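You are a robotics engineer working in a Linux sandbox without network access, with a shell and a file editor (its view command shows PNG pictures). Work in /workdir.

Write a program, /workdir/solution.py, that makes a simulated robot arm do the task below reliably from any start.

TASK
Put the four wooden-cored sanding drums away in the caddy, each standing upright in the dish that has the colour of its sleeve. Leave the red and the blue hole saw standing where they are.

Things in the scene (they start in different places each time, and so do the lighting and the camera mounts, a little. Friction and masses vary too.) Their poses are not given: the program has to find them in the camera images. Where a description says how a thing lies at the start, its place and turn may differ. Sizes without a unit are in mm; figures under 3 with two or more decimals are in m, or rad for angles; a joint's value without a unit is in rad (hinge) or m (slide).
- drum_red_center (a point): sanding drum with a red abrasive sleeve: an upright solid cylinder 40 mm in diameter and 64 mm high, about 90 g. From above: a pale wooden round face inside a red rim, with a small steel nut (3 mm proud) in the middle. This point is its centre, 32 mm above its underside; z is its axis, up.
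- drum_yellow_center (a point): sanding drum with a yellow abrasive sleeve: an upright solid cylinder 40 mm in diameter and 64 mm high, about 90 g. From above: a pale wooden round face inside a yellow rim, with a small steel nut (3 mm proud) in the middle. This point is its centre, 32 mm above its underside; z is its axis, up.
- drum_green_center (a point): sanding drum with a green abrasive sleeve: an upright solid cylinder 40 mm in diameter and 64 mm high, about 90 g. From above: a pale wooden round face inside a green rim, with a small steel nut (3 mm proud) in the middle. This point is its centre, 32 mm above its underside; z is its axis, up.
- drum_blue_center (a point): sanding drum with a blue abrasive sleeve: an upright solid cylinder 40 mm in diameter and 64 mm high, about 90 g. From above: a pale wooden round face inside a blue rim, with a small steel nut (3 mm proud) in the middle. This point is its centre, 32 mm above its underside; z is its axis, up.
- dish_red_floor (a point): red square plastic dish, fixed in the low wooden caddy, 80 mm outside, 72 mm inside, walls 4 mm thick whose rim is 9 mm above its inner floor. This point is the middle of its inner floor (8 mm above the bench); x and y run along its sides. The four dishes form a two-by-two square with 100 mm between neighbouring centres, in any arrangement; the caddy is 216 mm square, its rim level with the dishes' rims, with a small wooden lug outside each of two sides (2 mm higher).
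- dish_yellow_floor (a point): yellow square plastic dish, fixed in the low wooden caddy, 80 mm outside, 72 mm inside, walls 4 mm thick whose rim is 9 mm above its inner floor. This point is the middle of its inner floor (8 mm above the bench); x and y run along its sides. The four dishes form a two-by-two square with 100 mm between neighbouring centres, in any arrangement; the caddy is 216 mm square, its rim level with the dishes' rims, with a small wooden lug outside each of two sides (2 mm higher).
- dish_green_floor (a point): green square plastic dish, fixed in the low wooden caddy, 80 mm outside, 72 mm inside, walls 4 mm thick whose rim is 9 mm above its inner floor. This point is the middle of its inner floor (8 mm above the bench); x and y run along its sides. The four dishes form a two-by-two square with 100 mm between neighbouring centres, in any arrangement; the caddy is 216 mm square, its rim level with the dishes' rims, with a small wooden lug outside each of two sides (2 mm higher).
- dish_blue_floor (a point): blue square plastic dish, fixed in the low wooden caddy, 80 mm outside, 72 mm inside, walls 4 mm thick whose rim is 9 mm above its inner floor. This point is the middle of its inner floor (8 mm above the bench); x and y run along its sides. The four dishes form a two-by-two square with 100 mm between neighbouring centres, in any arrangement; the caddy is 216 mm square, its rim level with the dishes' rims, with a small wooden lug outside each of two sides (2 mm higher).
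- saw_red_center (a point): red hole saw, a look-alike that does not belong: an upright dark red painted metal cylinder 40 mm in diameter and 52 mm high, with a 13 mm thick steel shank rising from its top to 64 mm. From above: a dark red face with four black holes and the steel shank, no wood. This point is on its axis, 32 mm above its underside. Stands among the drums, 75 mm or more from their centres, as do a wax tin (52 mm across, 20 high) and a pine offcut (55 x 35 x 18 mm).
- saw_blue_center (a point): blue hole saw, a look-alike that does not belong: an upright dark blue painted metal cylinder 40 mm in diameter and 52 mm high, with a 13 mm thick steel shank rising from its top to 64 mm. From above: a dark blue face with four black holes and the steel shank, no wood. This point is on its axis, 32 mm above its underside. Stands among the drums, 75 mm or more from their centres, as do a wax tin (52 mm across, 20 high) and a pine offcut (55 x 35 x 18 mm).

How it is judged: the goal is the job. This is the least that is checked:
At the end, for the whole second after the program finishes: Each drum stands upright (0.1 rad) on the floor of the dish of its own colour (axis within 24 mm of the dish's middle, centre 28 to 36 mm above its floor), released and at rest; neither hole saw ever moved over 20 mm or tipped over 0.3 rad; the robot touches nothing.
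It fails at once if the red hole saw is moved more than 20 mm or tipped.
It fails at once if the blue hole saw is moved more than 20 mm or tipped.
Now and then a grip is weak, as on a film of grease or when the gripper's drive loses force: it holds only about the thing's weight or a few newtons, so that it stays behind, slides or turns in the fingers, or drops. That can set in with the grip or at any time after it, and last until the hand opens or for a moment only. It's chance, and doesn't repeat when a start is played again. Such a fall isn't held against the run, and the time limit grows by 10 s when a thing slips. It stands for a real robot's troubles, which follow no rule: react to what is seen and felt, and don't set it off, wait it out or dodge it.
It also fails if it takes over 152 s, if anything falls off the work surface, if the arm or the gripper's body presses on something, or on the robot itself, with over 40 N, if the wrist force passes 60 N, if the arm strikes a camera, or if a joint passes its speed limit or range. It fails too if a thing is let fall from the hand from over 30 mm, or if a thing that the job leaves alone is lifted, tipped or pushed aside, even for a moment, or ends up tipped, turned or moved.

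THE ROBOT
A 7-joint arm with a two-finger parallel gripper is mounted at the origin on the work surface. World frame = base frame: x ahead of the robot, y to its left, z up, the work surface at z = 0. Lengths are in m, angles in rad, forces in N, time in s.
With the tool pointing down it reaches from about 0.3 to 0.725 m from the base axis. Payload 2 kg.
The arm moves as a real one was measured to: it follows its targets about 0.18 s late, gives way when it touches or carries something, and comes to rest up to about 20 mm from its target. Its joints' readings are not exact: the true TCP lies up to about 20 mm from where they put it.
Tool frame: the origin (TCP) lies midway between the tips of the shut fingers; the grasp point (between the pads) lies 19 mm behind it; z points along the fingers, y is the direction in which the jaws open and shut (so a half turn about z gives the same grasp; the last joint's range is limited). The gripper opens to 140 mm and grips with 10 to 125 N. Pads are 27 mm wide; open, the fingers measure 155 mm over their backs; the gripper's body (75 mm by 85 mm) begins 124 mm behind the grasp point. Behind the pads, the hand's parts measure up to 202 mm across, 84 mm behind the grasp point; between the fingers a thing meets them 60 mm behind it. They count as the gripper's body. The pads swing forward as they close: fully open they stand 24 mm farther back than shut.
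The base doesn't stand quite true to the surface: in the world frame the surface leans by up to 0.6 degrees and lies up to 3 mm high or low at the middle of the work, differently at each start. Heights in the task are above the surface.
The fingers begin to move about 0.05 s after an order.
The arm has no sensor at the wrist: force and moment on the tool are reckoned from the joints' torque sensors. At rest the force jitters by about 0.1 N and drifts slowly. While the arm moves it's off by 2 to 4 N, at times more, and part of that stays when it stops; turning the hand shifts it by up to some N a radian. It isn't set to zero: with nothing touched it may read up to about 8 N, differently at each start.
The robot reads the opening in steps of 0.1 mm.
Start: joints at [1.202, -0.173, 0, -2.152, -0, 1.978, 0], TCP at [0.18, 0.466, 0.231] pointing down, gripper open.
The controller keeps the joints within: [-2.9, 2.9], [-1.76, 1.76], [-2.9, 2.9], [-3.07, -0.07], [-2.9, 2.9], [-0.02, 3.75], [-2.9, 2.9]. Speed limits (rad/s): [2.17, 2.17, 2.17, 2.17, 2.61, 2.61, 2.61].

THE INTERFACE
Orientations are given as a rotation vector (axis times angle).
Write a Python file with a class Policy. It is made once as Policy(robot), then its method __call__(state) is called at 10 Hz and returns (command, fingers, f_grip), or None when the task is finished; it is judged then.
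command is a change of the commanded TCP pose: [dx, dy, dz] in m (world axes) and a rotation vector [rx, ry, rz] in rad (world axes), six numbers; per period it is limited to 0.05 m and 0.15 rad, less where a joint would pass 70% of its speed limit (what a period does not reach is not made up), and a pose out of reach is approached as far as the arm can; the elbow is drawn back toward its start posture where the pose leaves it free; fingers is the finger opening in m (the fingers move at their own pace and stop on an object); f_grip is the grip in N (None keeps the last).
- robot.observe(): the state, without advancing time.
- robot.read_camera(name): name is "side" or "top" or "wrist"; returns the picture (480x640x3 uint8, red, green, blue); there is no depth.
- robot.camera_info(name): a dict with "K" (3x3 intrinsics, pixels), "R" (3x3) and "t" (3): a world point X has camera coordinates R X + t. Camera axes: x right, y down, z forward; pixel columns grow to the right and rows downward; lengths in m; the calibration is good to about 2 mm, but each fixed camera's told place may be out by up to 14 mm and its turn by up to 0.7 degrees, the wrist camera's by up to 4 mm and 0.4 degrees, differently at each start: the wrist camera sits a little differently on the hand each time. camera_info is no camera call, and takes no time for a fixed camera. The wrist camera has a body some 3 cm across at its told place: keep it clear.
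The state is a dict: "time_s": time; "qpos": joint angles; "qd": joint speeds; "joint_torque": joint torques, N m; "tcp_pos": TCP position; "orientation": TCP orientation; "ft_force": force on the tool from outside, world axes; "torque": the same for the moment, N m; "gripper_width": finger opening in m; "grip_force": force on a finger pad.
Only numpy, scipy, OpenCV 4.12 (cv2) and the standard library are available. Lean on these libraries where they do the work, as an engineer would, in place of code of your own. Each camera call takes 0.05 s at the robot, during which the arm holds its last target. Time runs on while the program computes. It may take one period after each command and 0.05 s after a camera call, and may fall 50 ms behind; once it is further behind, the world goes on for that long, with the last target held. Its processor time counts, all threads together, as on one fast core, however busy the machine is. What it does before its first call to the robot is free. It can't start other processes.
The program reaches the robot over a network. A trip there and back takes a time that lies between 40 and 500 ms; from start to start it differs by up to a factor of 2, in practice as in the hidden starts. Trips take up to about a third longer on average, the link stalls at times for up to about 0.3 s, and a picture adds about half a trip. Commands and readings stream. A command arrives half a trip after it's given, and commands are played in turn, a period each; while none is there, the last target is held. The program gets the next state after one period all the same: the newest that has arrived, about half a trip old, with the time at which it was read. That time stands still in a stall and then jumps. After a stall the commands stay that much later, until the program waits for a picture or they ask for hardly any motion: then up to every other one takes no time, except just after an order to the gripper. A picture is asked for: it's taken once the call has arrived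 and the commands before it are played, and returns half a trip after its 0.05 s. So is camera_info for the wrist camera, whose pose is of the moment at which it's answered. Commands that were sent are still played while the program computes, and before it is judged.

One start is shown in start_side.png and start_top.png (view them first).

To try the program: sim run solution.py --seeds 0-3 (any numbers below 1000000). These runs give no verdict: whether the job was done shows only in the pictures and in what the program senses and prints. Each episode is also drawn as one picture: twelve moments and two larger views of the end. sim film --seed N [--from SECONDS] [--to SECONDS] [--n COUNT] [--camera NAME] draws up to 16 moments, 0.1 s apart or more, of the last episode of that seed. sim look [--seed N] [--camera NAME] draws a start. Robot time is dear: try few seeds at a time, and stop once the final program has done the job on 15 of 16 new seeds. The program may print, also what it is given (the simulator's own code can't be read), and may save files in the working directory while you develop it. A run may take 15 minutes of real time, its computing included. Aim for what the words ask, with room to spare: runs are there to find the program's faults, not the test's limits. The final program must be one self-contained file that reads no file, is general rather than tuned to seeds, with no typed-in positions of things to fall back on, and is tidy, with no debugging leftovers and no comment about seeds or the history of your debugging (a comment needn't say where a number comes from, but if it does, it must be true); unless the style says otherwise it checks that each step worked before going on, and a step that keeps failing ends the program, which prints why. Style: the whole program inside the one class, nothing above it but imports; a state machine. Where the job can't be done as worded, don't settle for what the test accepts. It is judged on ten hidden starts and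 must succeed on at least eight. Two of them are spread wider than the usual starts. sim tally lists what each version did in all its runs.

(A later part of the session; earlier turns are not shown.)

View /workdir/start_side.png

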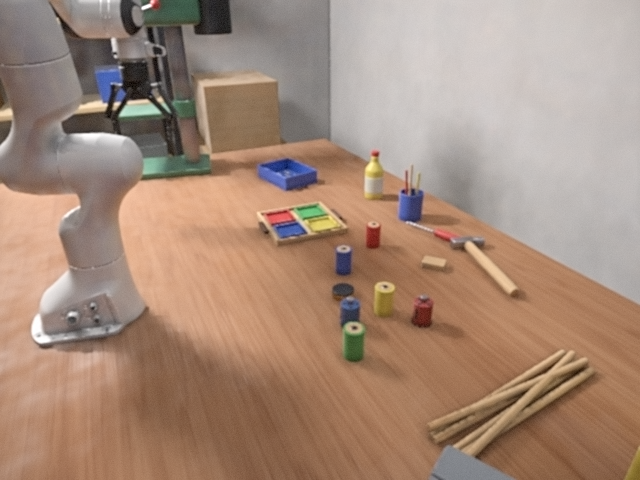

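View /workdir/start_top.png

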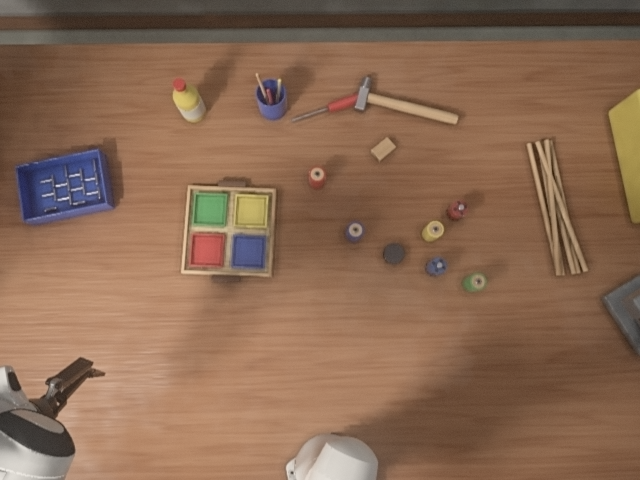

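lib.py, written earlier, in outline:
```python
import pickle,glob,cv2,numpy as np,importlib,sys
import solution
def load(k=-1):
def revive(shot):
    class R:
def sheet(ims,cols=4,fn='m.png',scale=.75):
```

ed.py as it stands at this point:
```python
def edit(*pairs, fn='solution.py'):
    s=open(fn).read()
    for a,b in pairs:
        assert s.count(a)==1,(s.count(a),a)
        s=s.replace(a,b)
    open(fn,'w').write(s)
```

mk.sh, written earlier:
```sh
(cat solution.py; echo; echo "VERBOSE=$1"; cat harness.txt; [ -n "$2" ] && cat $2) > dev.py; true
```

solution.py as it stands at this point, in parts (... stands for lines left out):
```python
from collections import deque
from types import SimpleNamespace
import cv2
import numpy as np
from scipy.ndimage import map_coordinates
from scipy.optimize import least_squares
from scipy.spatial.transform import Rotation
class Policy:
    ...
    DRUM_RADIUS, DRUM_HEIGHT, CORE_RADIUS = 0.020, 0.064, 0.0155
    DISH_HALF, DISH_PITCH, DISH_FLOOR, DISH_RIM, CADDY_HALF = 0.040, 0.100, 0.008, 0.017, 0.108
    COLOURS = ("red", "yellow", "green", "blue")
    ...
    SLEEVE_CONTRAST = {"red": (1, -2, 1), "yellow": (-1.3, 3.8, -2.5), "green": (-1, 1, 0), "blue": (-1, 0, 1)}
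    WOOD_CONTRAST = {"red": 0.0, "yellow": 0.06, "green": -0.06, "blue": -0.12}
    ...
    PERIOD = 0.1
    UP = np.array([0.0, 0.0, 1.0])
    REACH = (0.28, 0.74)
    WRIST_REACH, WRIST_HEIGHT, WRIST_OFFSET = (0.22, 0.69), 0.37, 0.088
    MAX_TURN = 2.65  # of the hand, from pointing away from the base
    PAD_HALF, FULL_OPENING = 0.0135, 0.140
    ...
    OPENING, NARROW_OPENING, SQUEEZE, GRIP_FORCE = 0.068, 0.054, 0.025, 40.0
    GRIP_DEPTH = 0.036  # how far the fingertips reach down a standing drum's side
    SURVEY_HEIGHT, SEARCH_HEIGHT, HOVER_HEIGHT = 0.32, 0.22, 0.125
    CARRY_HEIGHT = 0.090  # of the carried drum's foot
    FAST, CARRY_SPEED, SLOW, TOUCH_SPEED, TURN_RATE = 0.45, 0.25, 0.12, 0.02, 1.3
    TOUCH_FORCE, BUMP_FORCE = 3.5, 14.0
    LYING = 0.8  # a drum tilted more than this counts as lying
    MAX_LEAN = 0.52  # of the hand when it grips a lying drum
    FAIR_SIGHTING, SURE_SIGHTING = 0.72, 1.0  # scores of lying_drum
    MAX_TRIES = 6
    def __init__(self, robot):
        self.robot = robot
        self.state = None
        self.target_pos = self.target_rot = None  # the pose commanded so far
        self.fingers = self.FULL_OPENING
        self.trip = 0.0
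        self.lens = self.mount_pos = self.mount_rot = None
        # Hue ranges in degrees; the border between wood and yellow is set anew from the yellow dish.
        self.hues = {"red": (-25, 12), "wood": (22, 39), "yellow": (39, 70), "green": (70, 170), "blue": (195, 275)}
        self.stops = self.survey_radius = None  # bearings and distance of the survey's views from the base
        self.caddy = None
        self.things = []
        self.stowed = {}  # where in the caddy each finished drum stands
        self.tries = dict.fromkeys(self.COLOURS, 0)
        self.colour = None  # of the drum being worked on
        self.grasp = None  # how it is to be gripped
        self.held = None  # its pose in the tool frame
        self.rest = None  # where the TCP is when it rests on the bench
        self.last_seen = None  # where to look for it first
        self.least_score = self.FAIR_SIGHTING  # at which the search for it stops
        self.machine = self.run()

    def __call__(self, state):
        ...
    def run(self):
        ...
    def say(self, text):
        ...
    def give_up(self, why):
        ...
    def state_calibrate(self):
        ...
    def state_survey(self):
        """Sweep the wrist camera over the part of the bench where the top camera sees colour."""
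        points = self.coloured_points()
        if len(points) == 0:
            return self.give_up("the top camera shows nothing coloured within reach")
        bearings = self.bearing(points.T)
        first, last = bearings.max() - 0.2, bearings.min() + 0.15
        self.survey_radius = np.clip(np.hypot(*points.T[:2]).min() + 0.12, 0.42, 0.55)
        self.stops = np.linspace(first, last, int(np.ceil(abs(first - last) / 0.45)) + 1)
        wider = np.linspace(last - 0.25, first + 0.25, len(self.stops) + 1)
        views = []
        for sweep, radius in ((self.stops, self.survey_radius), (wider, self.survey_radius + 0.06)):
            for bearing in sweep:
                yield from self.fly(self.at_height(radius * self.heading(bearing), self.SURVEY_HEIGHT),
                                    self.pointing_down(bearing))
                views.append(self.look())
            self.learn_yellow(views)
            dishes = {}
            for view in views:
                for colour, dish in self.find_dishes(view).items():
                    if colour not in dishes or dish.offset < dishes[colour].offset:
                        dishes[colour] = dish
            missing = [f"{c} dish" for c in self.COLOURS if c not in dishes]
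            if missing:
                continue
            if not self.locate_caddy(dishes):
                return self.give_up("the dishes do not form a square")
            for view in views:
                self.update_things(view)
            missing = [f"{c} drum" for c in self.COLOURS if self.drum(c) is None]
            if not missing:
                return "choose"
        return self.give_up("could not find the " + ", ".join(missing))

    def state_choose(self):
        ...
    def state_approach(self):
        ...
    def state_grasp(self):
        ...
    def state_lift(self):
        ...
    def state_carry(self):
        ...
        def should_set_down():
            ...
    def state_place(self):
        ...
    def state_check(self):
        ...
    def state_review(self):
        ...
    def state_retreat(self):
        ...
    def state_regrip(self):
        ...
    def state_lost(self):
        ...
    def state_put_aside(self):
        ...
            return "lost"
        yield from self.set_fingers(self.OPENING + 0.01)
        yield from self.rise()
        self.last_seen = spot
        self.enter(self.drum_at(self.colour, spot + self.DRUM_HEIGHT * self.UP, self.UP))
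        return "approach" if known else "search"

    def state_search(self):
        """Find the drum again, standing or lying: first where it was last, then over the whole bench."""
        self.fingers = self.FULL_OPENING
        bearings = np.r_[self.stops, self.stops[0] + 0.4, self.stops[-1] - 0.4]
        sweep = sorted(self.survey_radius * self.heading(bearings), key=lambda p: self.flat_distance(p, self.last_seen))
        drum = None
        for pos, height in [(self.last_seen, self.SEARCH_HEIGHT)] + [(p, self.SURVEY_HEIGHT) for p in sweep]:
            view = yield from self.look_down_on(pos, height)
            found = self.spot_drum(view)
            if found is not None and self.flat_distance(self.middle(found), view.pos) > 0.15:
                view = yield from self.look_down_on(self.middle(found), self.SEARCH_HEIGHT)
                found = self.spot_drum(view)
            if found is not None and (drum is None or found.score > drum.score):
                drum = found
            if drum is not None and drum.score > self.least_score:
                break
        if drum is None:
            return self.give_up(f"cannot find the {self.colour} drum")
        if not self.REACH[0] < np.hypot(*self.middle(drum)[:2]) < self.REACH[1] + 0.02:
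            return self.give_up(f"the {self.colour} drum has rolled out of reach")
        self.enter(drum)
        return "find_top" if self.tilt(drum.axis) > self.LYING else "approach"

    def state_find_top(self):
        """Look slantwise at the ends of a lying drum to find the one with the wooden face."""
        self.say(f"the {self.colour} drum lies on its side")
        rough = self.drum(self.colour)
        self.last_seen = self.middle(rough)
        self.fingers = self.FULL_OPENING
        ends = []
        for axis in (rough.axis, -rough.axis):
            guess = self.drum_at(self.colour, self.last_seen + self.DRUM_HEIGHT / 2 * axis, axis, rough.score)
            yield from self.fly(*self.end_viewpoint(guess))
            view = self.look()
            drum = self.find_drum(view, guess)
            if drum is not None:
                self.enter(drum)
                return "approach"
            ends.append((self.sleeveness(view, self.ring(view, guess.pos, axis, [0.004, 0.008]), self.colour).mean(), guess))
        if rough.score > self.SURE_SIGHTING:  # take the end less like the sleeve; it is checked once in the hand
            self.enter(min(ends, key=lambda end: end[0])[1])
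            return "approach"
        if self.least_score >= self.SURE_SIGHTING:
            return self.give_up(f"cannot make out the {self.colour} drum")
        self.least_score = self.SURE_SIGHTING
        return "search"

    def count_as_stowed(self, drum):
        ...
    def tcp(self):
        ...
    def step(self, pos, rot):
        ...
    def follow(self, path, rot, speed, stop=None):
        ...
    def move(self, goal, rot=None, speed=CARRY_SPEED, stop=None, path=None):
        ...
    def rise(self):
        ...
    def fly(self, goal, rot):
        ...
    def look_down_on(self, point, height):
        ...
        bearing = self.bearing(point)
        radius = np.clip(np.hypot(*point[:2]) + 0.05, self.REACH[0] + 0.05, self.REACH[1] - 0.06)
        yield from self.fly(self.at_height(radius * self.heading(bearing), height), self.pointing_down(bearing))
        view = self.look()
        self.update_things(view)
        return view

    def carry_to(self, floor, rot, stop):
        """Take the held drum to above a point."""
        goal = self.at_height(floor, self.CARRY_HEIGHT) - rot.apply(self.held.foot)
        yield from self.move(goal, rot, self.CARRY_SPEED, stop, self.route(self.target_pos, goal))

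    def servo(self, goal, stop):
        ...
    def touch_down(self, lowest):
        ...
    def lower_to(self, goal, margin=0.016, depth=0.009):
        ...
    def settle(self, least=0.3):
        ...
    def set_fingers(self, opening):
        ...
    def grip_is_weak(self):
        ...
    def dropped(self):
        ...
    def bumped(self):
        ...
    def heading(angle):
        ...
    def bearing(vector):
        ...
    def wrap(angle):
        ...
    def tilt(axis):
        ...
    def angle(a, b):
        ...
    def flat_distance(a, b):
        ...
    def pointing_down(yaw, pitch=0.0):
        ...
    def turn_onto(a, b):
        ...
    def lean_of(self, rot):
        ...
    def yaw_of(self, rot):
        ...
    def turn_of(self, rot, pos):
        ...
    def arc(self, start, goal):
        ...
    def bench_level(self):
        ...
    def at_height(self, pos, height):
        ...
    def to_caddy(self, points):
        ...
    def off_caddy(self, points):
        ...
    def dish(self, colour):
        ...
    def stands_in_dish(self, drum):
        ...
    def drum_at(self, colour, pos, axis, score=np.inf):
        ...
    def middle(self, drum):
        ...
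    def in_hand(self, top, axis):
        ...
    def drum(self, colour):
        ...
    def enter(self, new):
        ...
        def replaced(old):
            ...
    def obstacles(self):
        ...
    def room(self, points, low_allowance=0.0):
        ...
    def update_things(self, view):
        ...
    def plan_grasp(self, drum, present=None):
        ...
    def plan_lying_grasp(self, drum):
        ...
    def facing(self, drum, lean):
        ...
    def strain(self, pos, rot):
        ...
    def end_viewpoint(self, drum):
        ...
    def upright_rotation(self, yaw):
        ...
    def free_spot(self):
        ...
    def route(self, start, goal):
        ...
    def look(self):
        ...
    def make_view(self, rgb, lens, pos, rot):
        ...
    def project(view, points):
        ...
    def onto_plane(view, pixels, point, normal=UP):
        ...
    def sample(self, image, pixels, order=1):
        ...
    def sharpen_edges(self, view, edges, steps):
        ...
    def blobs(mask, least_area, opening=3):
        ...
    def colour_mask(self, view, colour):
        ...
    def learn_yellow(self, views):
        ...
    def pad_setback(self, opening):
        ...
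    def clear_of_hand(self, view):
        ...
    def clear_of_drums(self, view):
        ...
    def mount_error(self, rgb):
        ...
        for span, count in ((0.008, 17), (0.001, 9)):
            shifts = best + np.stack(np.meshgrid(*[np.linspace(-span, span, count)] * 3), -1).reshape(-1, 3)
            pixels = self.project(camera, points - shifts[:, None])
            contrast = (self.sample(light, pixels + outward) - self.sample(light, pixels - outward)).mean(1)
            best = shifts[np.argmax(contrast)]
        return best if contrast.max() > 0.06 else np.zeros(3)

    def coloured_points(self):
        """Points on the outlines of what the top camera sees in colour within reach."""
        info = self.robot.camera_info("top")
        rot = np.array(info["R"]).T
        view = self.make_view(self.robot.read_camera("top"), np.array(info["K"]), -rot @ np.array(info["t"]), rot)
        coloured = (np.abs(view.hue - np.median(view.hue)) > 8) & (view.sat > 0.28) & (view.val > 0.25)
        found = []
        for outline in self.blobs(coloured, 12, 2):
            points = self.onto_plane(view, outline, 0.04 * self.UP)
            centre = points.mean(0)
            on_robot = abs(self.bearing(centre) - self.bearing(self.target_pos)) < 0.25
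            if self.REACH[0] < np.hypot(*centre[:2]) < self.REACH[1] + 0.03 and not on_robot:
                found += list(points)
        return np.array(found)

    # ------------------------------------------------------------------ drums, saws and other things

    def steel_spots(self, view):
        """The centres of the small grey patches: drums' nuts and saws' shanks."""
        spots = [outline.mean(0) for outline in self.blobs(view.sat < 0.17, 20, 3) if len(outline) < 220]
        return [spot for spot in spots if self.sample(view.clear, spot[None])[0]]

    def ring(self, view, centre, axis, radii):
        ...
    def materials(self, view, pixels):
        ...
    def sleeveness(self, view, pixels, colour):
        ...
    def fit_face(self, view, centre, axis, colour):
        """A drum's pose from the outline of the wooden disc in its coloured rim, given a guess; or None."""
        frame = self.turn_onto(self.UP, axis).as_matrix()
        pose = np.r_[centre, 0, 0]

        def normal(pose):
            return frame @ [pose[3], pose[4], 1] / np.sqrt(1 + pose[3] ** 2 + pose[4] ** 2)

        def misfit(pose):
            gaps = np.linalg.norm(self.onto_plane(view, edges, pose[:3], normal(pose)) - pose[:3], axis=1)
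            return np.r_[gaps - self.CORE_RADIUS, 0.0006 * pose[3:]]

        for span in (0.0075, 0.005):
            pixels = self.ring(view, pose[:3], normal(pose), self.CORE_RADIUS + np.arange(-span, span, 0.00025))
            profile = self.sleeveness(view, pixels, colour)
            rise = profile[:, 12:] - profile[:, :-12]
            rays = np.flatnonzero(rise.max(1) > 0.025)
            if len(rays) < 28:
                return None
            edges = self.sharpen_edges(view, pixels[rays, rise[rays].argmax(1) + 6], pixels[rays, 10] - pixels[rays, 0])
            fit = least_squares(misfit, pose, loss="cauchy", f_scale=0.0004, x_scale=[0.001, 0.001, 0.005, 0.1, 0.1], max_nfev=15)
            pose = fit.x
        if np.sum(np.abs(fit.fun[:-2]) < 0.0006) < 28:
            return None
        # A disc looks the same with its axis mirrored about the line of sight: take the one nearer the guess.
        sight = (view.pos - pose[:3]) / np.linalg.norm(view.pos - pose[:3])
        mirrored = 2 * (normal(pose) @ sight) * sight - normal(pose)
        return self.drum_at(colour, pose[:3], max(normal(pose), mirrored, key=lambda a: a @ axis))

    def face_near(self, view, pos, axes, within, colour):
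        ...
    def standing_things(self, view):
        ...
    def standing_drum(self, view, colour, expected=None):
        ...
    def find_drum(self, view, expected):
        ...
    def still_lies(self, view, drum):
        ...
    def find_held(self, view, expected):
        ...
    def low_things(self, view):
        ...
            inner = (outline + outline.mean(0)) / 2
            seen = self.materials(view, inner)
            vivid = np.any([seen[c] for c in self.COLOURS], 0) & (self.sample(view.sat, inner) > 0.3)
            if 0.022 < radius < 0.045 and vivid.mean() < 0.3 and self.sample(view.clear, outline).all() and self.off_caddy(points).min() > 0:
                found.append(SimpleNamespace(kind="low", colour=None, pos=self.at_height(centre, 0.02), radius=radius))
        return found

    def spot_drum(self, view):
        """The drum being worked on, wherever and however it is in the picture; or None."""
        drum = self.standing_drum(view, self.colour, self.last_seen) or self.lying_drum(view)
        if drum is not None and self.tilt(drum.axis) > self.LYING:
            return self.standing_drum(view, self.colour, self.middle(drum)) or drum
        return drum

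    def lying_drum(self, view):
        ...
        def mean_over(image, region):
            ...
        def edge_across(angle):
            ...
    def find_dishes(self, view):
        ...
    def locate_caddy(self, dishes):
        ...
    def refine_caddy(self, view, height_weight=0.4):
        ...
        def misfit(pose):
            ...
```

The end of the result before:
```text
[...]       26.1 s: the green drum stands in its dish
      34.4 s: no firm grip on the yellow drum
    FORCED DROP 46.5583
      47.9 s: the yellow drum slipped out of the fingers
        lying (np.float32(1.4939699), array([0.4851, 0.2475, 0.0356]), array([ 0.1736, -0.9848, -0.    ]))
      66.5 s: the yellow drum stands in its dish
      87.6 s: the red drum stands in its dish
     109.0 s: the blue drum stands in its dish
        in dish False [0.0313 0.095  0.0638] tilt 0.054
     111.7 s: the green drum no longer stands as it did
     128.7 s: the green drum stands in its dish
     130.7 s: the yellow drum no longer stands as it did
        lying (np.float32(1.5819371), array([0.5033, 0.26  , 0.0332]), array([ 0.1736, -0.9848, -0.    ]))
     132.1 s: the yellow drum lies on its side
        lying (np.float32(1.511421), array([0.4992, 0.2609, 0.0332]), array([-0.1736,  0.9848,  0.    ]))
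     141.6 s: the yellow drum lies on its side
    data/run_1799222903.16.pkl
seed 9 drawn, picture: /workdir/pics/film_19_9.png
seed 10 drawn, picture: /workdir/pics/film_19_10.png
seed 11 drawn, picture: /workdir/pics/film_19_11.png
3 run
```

```bash
cd /workdir; cat > sel.py <<'E'
from lib import *
T=[]
for a in sys.argv[1:]:
    k,t0,t1,*st=a.split(':'); log,sh=load(k)
    L=[(i,s) for i,s in enumerate(sh) if float(t0)<=s['attrs']['state']['time_s']<=float(t1)]
    T+=[draw(s,i) for i,s in L[::int(st[0]) if st else 1]]
sheet(T[:20],4 if len(T)<=16 else 5,scale=.75 if len(T)<=16 else .6)
E
python3 sel.py 2661:54:70 2903:47:67 2903:109:112
python3 - <<'E'
from lib import *
log,sh=load('2795')
F=np.array([st['ft_force'] for n,st,_,_ in log]); i=np.argmax(np.linalg.norm(F-F[0],axis=1))
for n,st,tp,f in log[i-14:i+8]: print(n,'%.2f'%st['time_s'],st['tcp_pos'],tp,st['ft_force'].round(1),'%.4f'%st['gripper_width'])
E
```

View /workdir/m.png

```text
grasp 30.22 [0.5311 0.2622 0.0323] [0.5353 0.2638 0.032 ] [-6.1 -1.8 -1.3] 0.0540
grasp 30.32 [0.5306 0.2619 0.0317] [0.5353 0.2638 0.03  ] [-6.1 -1.6 -1.2] 0.0540
grasp 30.43 [0.5306 0.2618 0.0316] [0.5353 0.2638 0.028 ] [-6.1 -1.6 -1.3] 0.0540
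grasp 30.53 [0.5307 0.2617 0.0317] [0.5353 0.2638 0.026 ] [-6.2 -1.7 -1.1] 0.0540
grasp 30.63 [0.5308 0.2617 0.0317] [0.5353 0.2638 0.024 ] [-6.  -1.6 -1.2] 0.0540
grasp 30.73 [0.5308 0.2618 0.0314] [0.5353 0.2638 0.022 ] [-6.2 -1.7 -0.9] 0.0540
grasp 30.81 [0.5306 0.2618 0.0305] [0.5353 0.2638 0.02  ] [-6.1 -1.5 -0.8] 0.0540
grasp 30.93 [0.5304 0.2617 0.0284] [0.5353 0.2638 0.018 ] [-6.  -1.6 -0.8] 0.0540
grasp 31.00 [0.5304 0.2615 0.0269] [0.5353 0.2638 0.018 ] [-6.7 -0.4  3.1] 0.0540
grasp 31.12 [0.5304 0.2618 0.027 ] [0.5353 0.2638 0.018 ] [-7.6 -1.5  3.1] 0.0540
grasp 31.23 [0.5304 0.2617 0.027 ] [0.5353 0.2638 0.018 ] [-7.3 -1.1  3.2] 0.0540
grasp 31.32 [0.5304 0.2617 0.0269] [0.5353 0.2638 0.018 ] [-7.8 -1.   4.4] 0.0540
grasp 31.43 [0.5304 0.2617 0.027 ] [0.5353 0.2638 0.018 ] [-7.8 -1.   4.1] 0.0540
grasp 31.52 [0.5304 0.2617 0.027 ] [0.5353 0.2638 0.018 ] [-7.8 -0.9  4.1] 0.0540
grasp 31.62 [0.5265 0.2588 0.0276] [0.5353 0.2638 0.018 ] [-23.6  -1.6  19.5] 0.0405
grasp 31.73 [0.526  0.2613 0.0287] [0.5353 0.2638 0.018 ] [-7.6 -0.9  5.7] 0.0375
grasp 31.83 [0.5272 0.261  0.0287] [0.5353 0.2638 0.018 ] [-9.9 -0.9  4.4] 0.0375
lift 31.93 [0.5272 0.261  0.0287] [0.5353 0.2638 0.0243] [-9.9 -0.9  4.6] 0.0375
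lift 32.00 [0.5272 0.261  0.0287] [0.5353 0.2638 0.0407] [-9.9 -0.9  4.6] 0.0375
lift 32.12 [0.5272 0.261  0.0287] [0.5353 0.2638 0.0631] [-9.9 -0.9  4.6] 0.0375
lift 32.23 [0.5273 0.261  0.0287] [0.5353 0.2638 0.0875] [-9.9 -0.8  4.5] 0.0375
lift 32.33 [0.5273 0.2611 0.0289] [0.5353 0.2638 0.1099] [-9.4 -1.3  1.4] 0.0375
```

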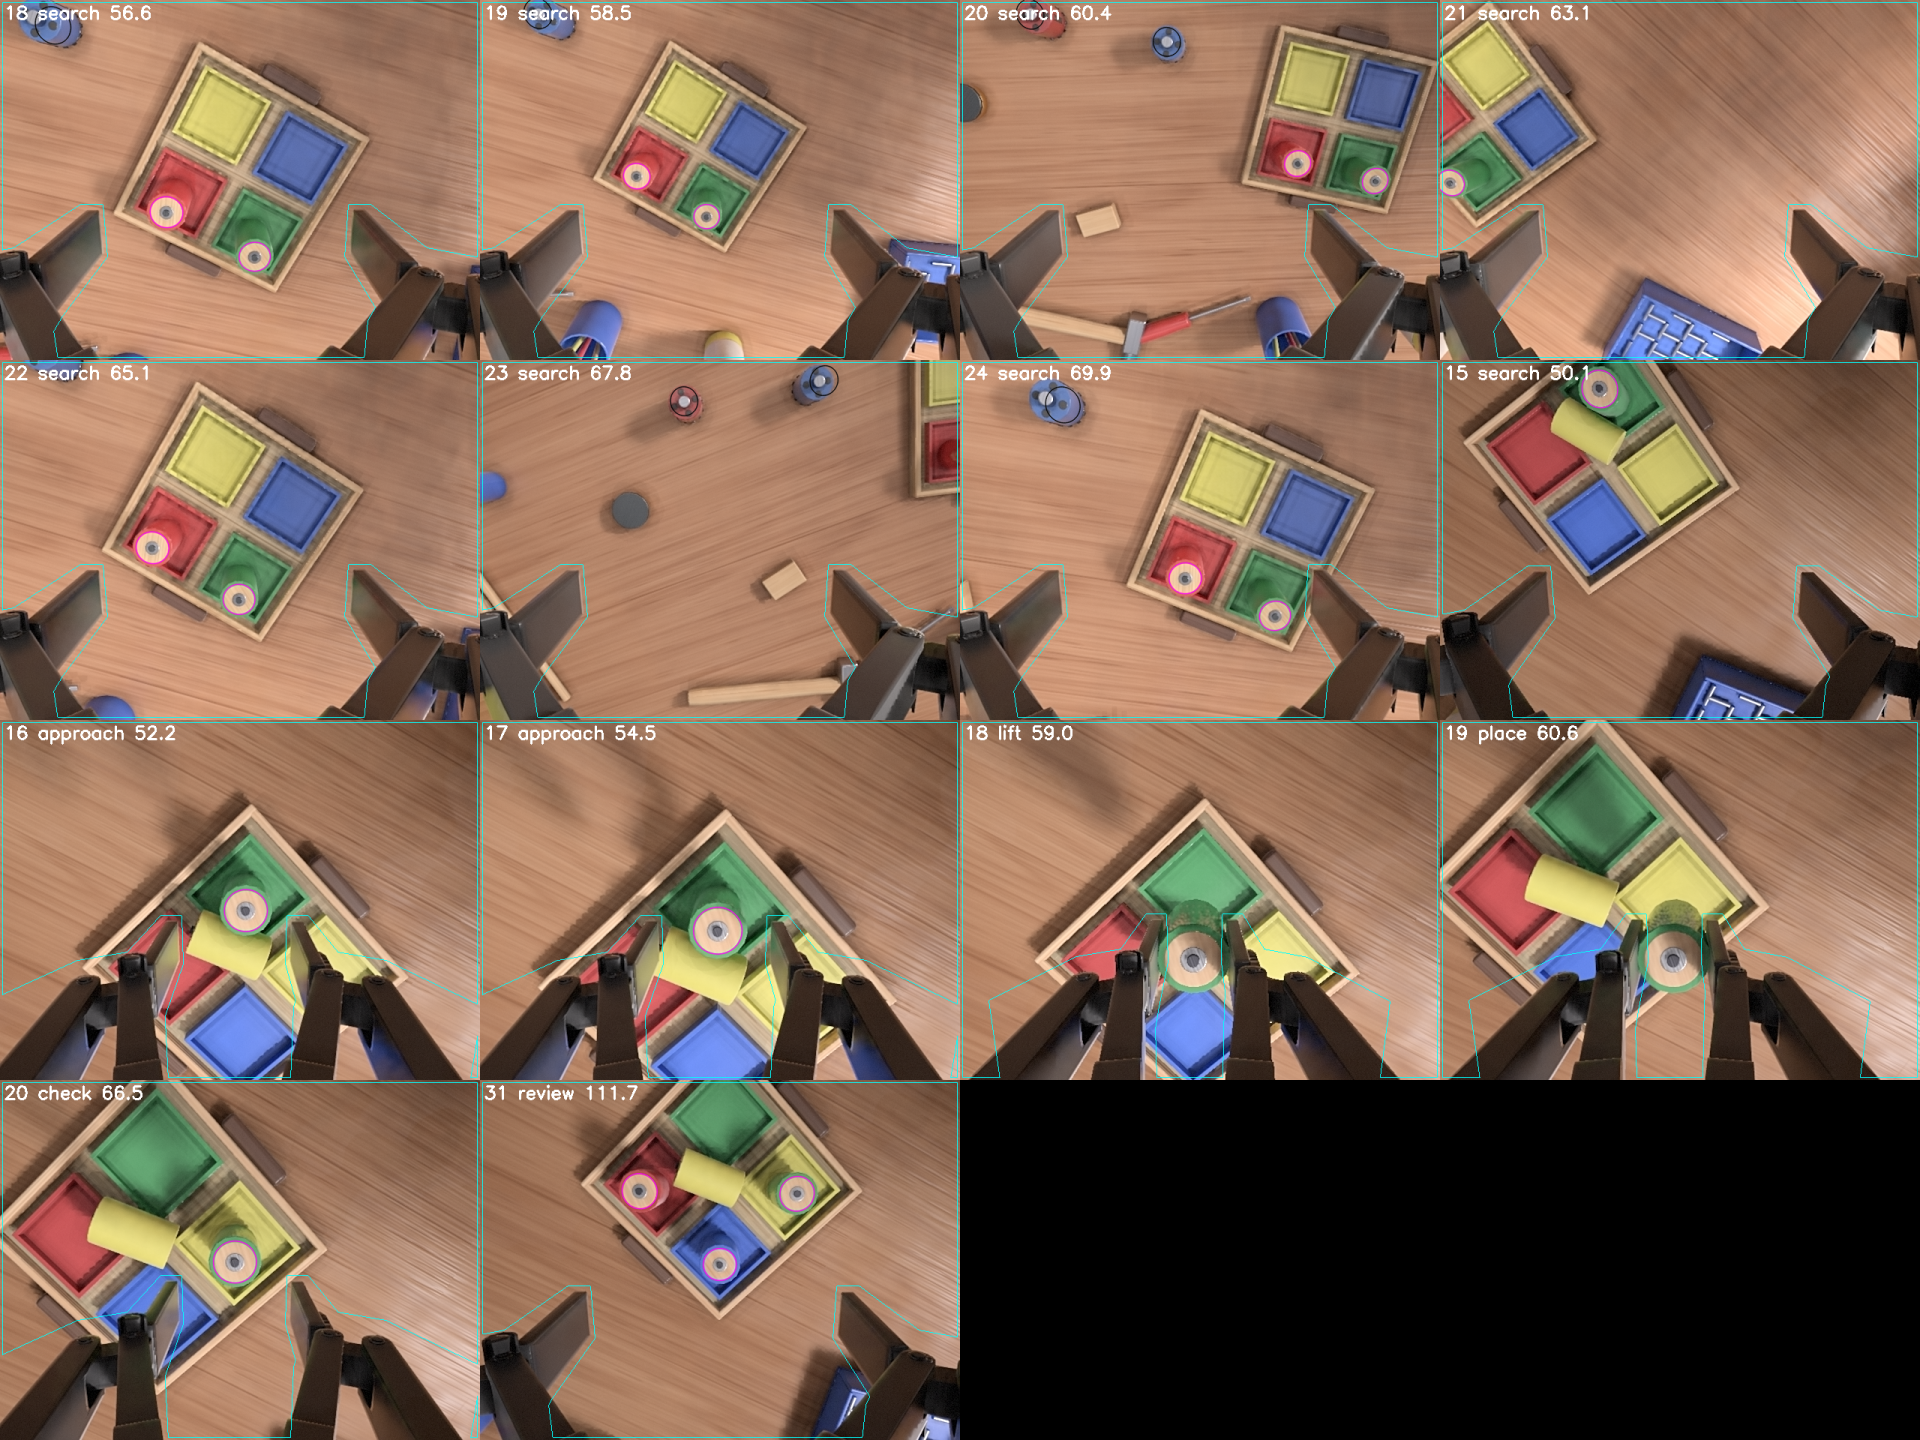

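```bash
cd /workdir; sim film --seed 10 --from 52.8 --to 62 --n 12 --camera side
```

View /workdir/pics/film_19_10.png

```text
picture: /workdir/pics/part_1_10.png
```

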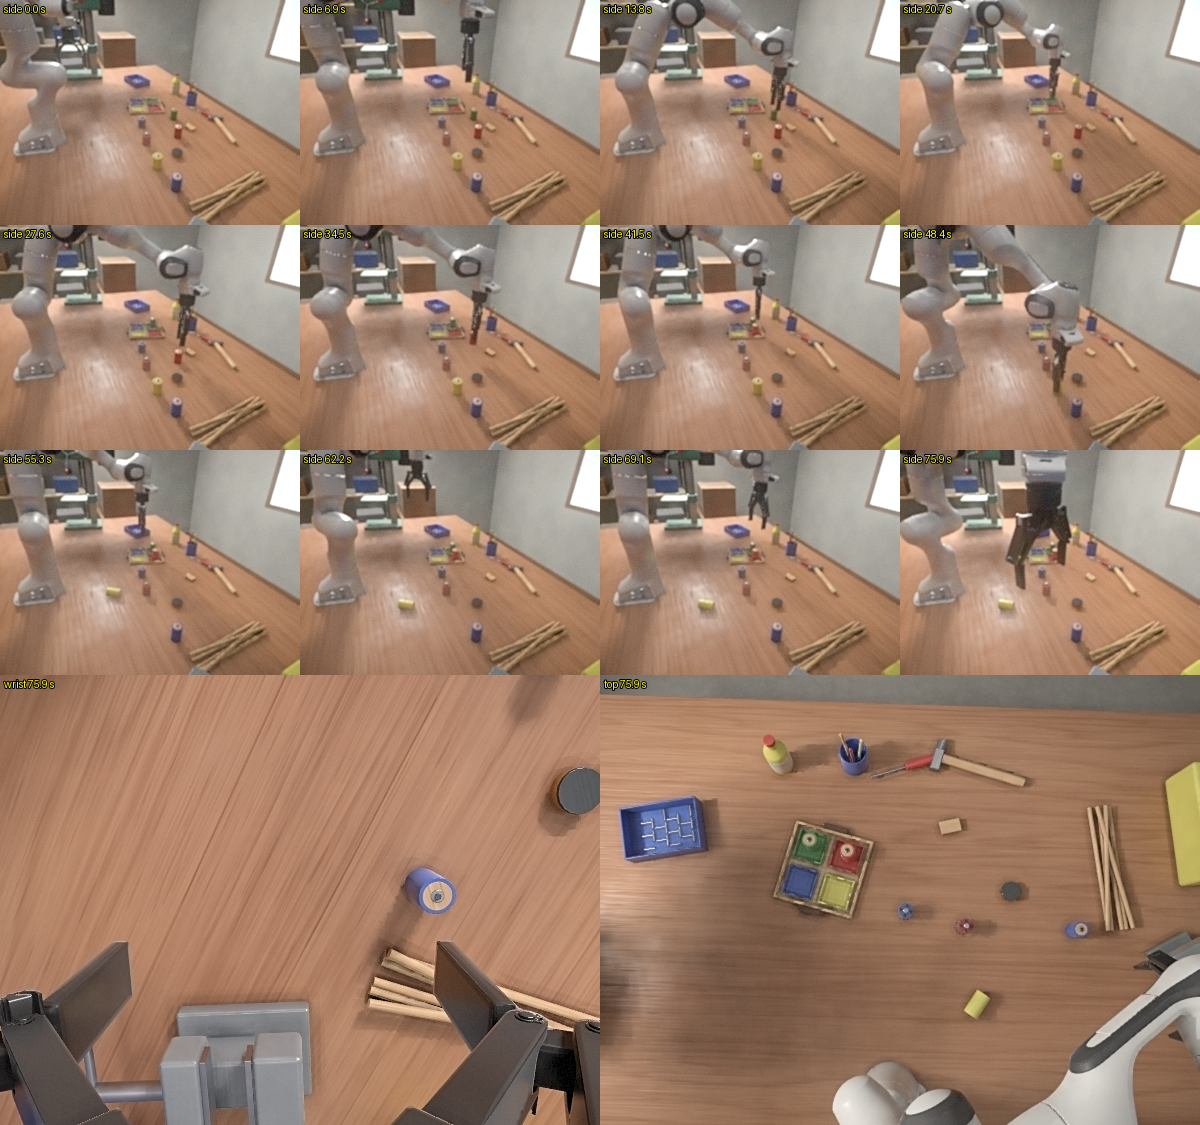

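```bash
cd /workdir; python3 - <<'E'
from ed import edit
s=open('solution.py').read()
def between(a,b,new):
    global s
    i=s.index(a); j=s.index(b,i); s=s[:i]+new+s[j:]
between("    def state_search(","    def state_find_top(",'''    def state_search(self):
        """Find the drum again, standing or lying: where it was last, or else where the top camera sees its colour."""
        self.fingers = self.FULL_OPENING
        drum = yield from self.search_at([self.last_seen])
        for bearing in (None, self.stops[0] + 0.6, self.stops[-1] - 0.2):
            if drum is not None:
                break
            if bearing is not None:  # the arm may be hiding it
                yield from self.fly(self.at_height(0.45 * self.heading(bearing), self.SURVEY_HEIGHT), self.pointing_down(bearing))
            drum = yield from self.search_at(self.stray_patches())
        if drum is None:
            drum = yield from self.search_at([self.dish(self.colour)])
        if drum is None:
            return self.give_up(f"cannot find the {self.colour} drum within reach")
        if not self.REACH[0] < np.hypot(*self.middle(drum)[:2]) < self.REACH[1] + 0.02:
            return self.give_up(f"the {self.colour} drum has rolled out of reach")
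        self.enter(drum)
        return "find_top" if self.tilt(drum.axis) > self.LYING else "approach"

''')
between("    def coloured_points(","    # ------------------------------------------------------------------ drums, saws",'''    def top_view(self):
        info = self.robot.camera_info("top")
        rot = np.array(info["R"]).T
        view = self.make_view(self.robot.read_camera("top"), np.array(info["K"]), -rot @ np.array(info["t"]), rot)
        self.state = self.robot.observe()
        return view

    def patches_in_reach(self, view, mask, least_area):
        """The outlines, as points just above the bench, of a mask's patches within the arm's reach."""
        patches = [self.onto_plane(view, outline, 0.04 * self.UP) for outline in self.blobs(mask, least_area, 2)]
        return [p for p in patches if self.REACH[0] - 0.03 < np.hypot(*p.mean(0)[:2]) < self.REACH[1] + 0.03]

    def coloured_points(self):
        """Points on the outlines of what the top camera sees in colour, leaving out the robot."""
        view = self.top_view()
        coloured = (np.abs(view.hue - np.median(view.hue)) > 8) & (view.sat > 0.28) & (view.val > 0.25)
        return np.array([point for patch in self.patches_in_reach(view, coloured, 12) for point in patch
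                         if abs(self.bearing(patch.mean(0)) - self.bearing(self.target_pos)) > 0.25])

    def stray_patches(self):
        """Where the top camera sees the sought drum's colour apart from its dish and the saws, largest first."""
        view = self.top_view()
        known = [self.dish(self.colour)] + [t.pos for t in self.things if (t.kind, t.colour) == ("saw", self.colour)]
        patches = self.patches_in_reach(view, self.colour_mask(view, self.colour) & (view.sat > 0.25), 80)
        stray = [p for p in patches if np.ptp(p, axis=0).max() < 0.1 and self.flat_distance(np.array(known), p.mean(0)).min() > 0.04]
        return [p.mean(0) for p in sorted(stray, key=len, reverse=True)[:2]]

''')
open('solution.py','w').write(s)
edit(
('''    def carry_to(''','''    def search_at(self, places):
        """Look down on one place after another until the drum being worked on is seen; return it, or None."""
        for place in places:
            view = yield from self.look_down_on(place, self.SEARCH_HEIGHT)
            drum = self.spot_drum(view, place)
            if drum is not None and self.flat_distance(self.middle(drum), view.pos) > 0.13:
                view = yield from self.look_down_on(self.middle(drum), self.SEARCH_HEIGHT)
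                drum = self.spot_drum(view, self.middle(drum))
            if drum is not None and drum.score > self.least_score:
                return drum
        return None

    def carry_to('''),
('''    def spot_drum(self, view):''','''    def spot_drum(self, view, expected):'''),
("self.standing_drum(view, self.colour, self.last_seen) or self.lying_drum(view)","self.standing_drum(view, self.colour, expected) or self.lying_drum(view)"),
('''        if np.sum(np.abs(fit.fun[:-2]) < 0.0006) < 28:
            return None
''','''        rim = self.materials(view, self.ring(view, pose[:3], normal(pose), [0.018]))
        if np.sum(np.abs(fit.fun[:-2]) < 0.0006) < 28 or any(rim[c].mean() > 0.5 for c in self.COLOURS if c != colour):
            return None
'''),
("        self.survey_radius = np.clip","        near = np.clip"),
("((self.stops, self.survey_radius), (wider, self.survey_radius + 0.06))","((self.stops, near), (wider, near + 0.06))"),
("        self.stops = self.survey_radius = None  # bearings and distance of the survey's views from the base\n","        self.stops = None  # bearings of the survey's views\n"),
("# at which the search for it stops","# that a sighting of it must have"),
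)
E
grep -n "survey_radius" solution.py; sed -i "s/('yellow','blue','red','yellow')\[k%4\]/('yellow','blue','red','yellow')[k%4 if s.lens[0,0] in KEEP else 1+k%2]/" drop.txt
python3 - <<'E'
from lib import *
K=[float(load(k)[1][0]['attrs']['lens'][0,0]) for k in ('2661','2903')]
open('drop.txt','a').write(f"KEEP={K}\n")
E
sh mk.sh 0 drop.txt; sim run dev.py --seeds 10-13 | grep -v "touch:\|in dish True"
```

```text
seed 10: ran (124.17 s, 1.11 s of it while the program computed)
  peaks (forces smoothed over 0.04 s; joint_speed as a share of its limit): {'wrist_N': 19.54, 'joint_speed': 0.52}
  printed:
    mount err [-0.0027 -0.0033  0.001 ] trip 0.09
        yellow 44.072533 ['l', 'd', 's', 'l', 'd', 's', 'l', 'd', 'd', 'l'] level 0.013
      25.2 s: the green drum stands in its dish
      42.3 s: the red drum stands in its dish
    FORCED DROP 54.1083
      55.4 s: the yellow drum slipped out of the fingers
        lying None
        lying (np.float32(1.6), array([ 0.2132, -0.3214,  0.0363]), array([-0.866,  0.5  ,  0.   ]))
      61.2 s: the yellow drum lies on its side
      71.1 s: the yellow drum is not upright in the hand; setting it on the bench
     100.4 s: the yellow drum stands in its dish
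     120.3 s: the blue drum stands in its dish
     122.6 s: all four drums stand in their dishes
    data/run_1799223237.19.pkl
seed 11: ran (131.81 s, 1.08 s of it while the program computed)
  peaks (forces smoothed over 0.04 s; joint_speed as a share of its limit): {'wrist_N': 10.05, 'joint_speed': 0.71}
  printed:
    mount err [-0.0035  0.0013  0.0018] trip 0.12
        yellow 44.315697 ['l', 'l', 's', 'd', 'd', 's', 'd', 'd', 'l'] level 0.010
      25.9 s: the green drum stands in its dish
    FORCED DROP 38.6167
      39.8 s: the yellow drum slipped out of the fingers
        lying (np.float32(1.6), array([0.4971, 0.2549, 0.0358]), array([-0.342 , -0.9397, -0.    ]))
      42.2 s: the yellow drum lies on its side
        held None
      55.4 s: the yellow drum is not upright in the hand; setting it on the bench
      85.7 s: the yellow drum stands in its dish
     107.0 s: the red drum stands in its dish
     128.0 s: the blue drum stands in its dish
     130.3 s: all four drums stand in their dishes
    data/run_1799223272.96.pkl
seed 12: ran (128.94 s, 1.25 s of it while the program computed)
  peaks (forces smoothed over 0.04 s; joint_speed as a share of its limit): {'wrist_N': 7.62, 'joint_speed': 0.66}
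  printed:
    mount err [ 0.0005 -0.001   0.0057] trip 0.11
        yellow 42.714306 ['s', 'l', 'l', 's', 'd', 'd', 'l', 'l', 'd', 'd', 's', 'l'] level 0.016
      22.3 s: the blue drum stands in its dish
      39.2 s: the red drum stands in its dish
    FORCED DROP 51.5917
      52.8 s: the yellow drum slipped out of the fingers
        lying None
        lying (np.float32(1.6), array([ 0.4438, -0.0383,  0.0375]), array([-0., -1., -0.]))
      57.1 s: the yellow drum lies on its side
      76.0 s: the yellow drum is not upright in the hand; setting it on the bench
     105.9 s: the yellow drum stands in its dish
     125.1 s: the green drum stands in its dish
     127.5 s: all four drums stand in their dishes
    data/run_1799223251.18.pkl
seed 13: ran (69.2 s, 1.07 s of it while the program computed)
  peaks (forces smoothed over 0.04 s; joint_speed as a share of its limit): {'wrist_N': 6.89, 'joint_speed': 0.71}
  printed:
    mount err [0.     0.002  0.0055] trip 0.11
        yellow 38.9069 ['l', 's', 'd', 'l', 'd', 'd', 'd', 's', 'l'] level 0.011
      26.4 s: the blue drum stands in its dish
      44.3 s: the green drum stands in its dish
    FORCED DROP 56.0333
      57.6 s: the yellow drum slipped out of the fingers
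        lying None
        lying (np.float32(1.4189429), array([ 0.5051, -0.3266,  0.0357]), array([-0.9848,  0.1736,  0.    ]))
      63.2 s: the yellow drum lies on its side
      67.7 s: giving up: no room for the fingers beside the yellow drum
    data/run_1799223129.72.pkl
seed 10 drawn, picture: /workdir/pics/film_23_10.png
seed 11 drawn, picture: /workdir/pics/film_23_11.png
seed 12 drawn, picture: /workdir/pics/film_23_12.png
seed 13 drawn, picture: /workdir/pics/film_23_13.png
4 run
```

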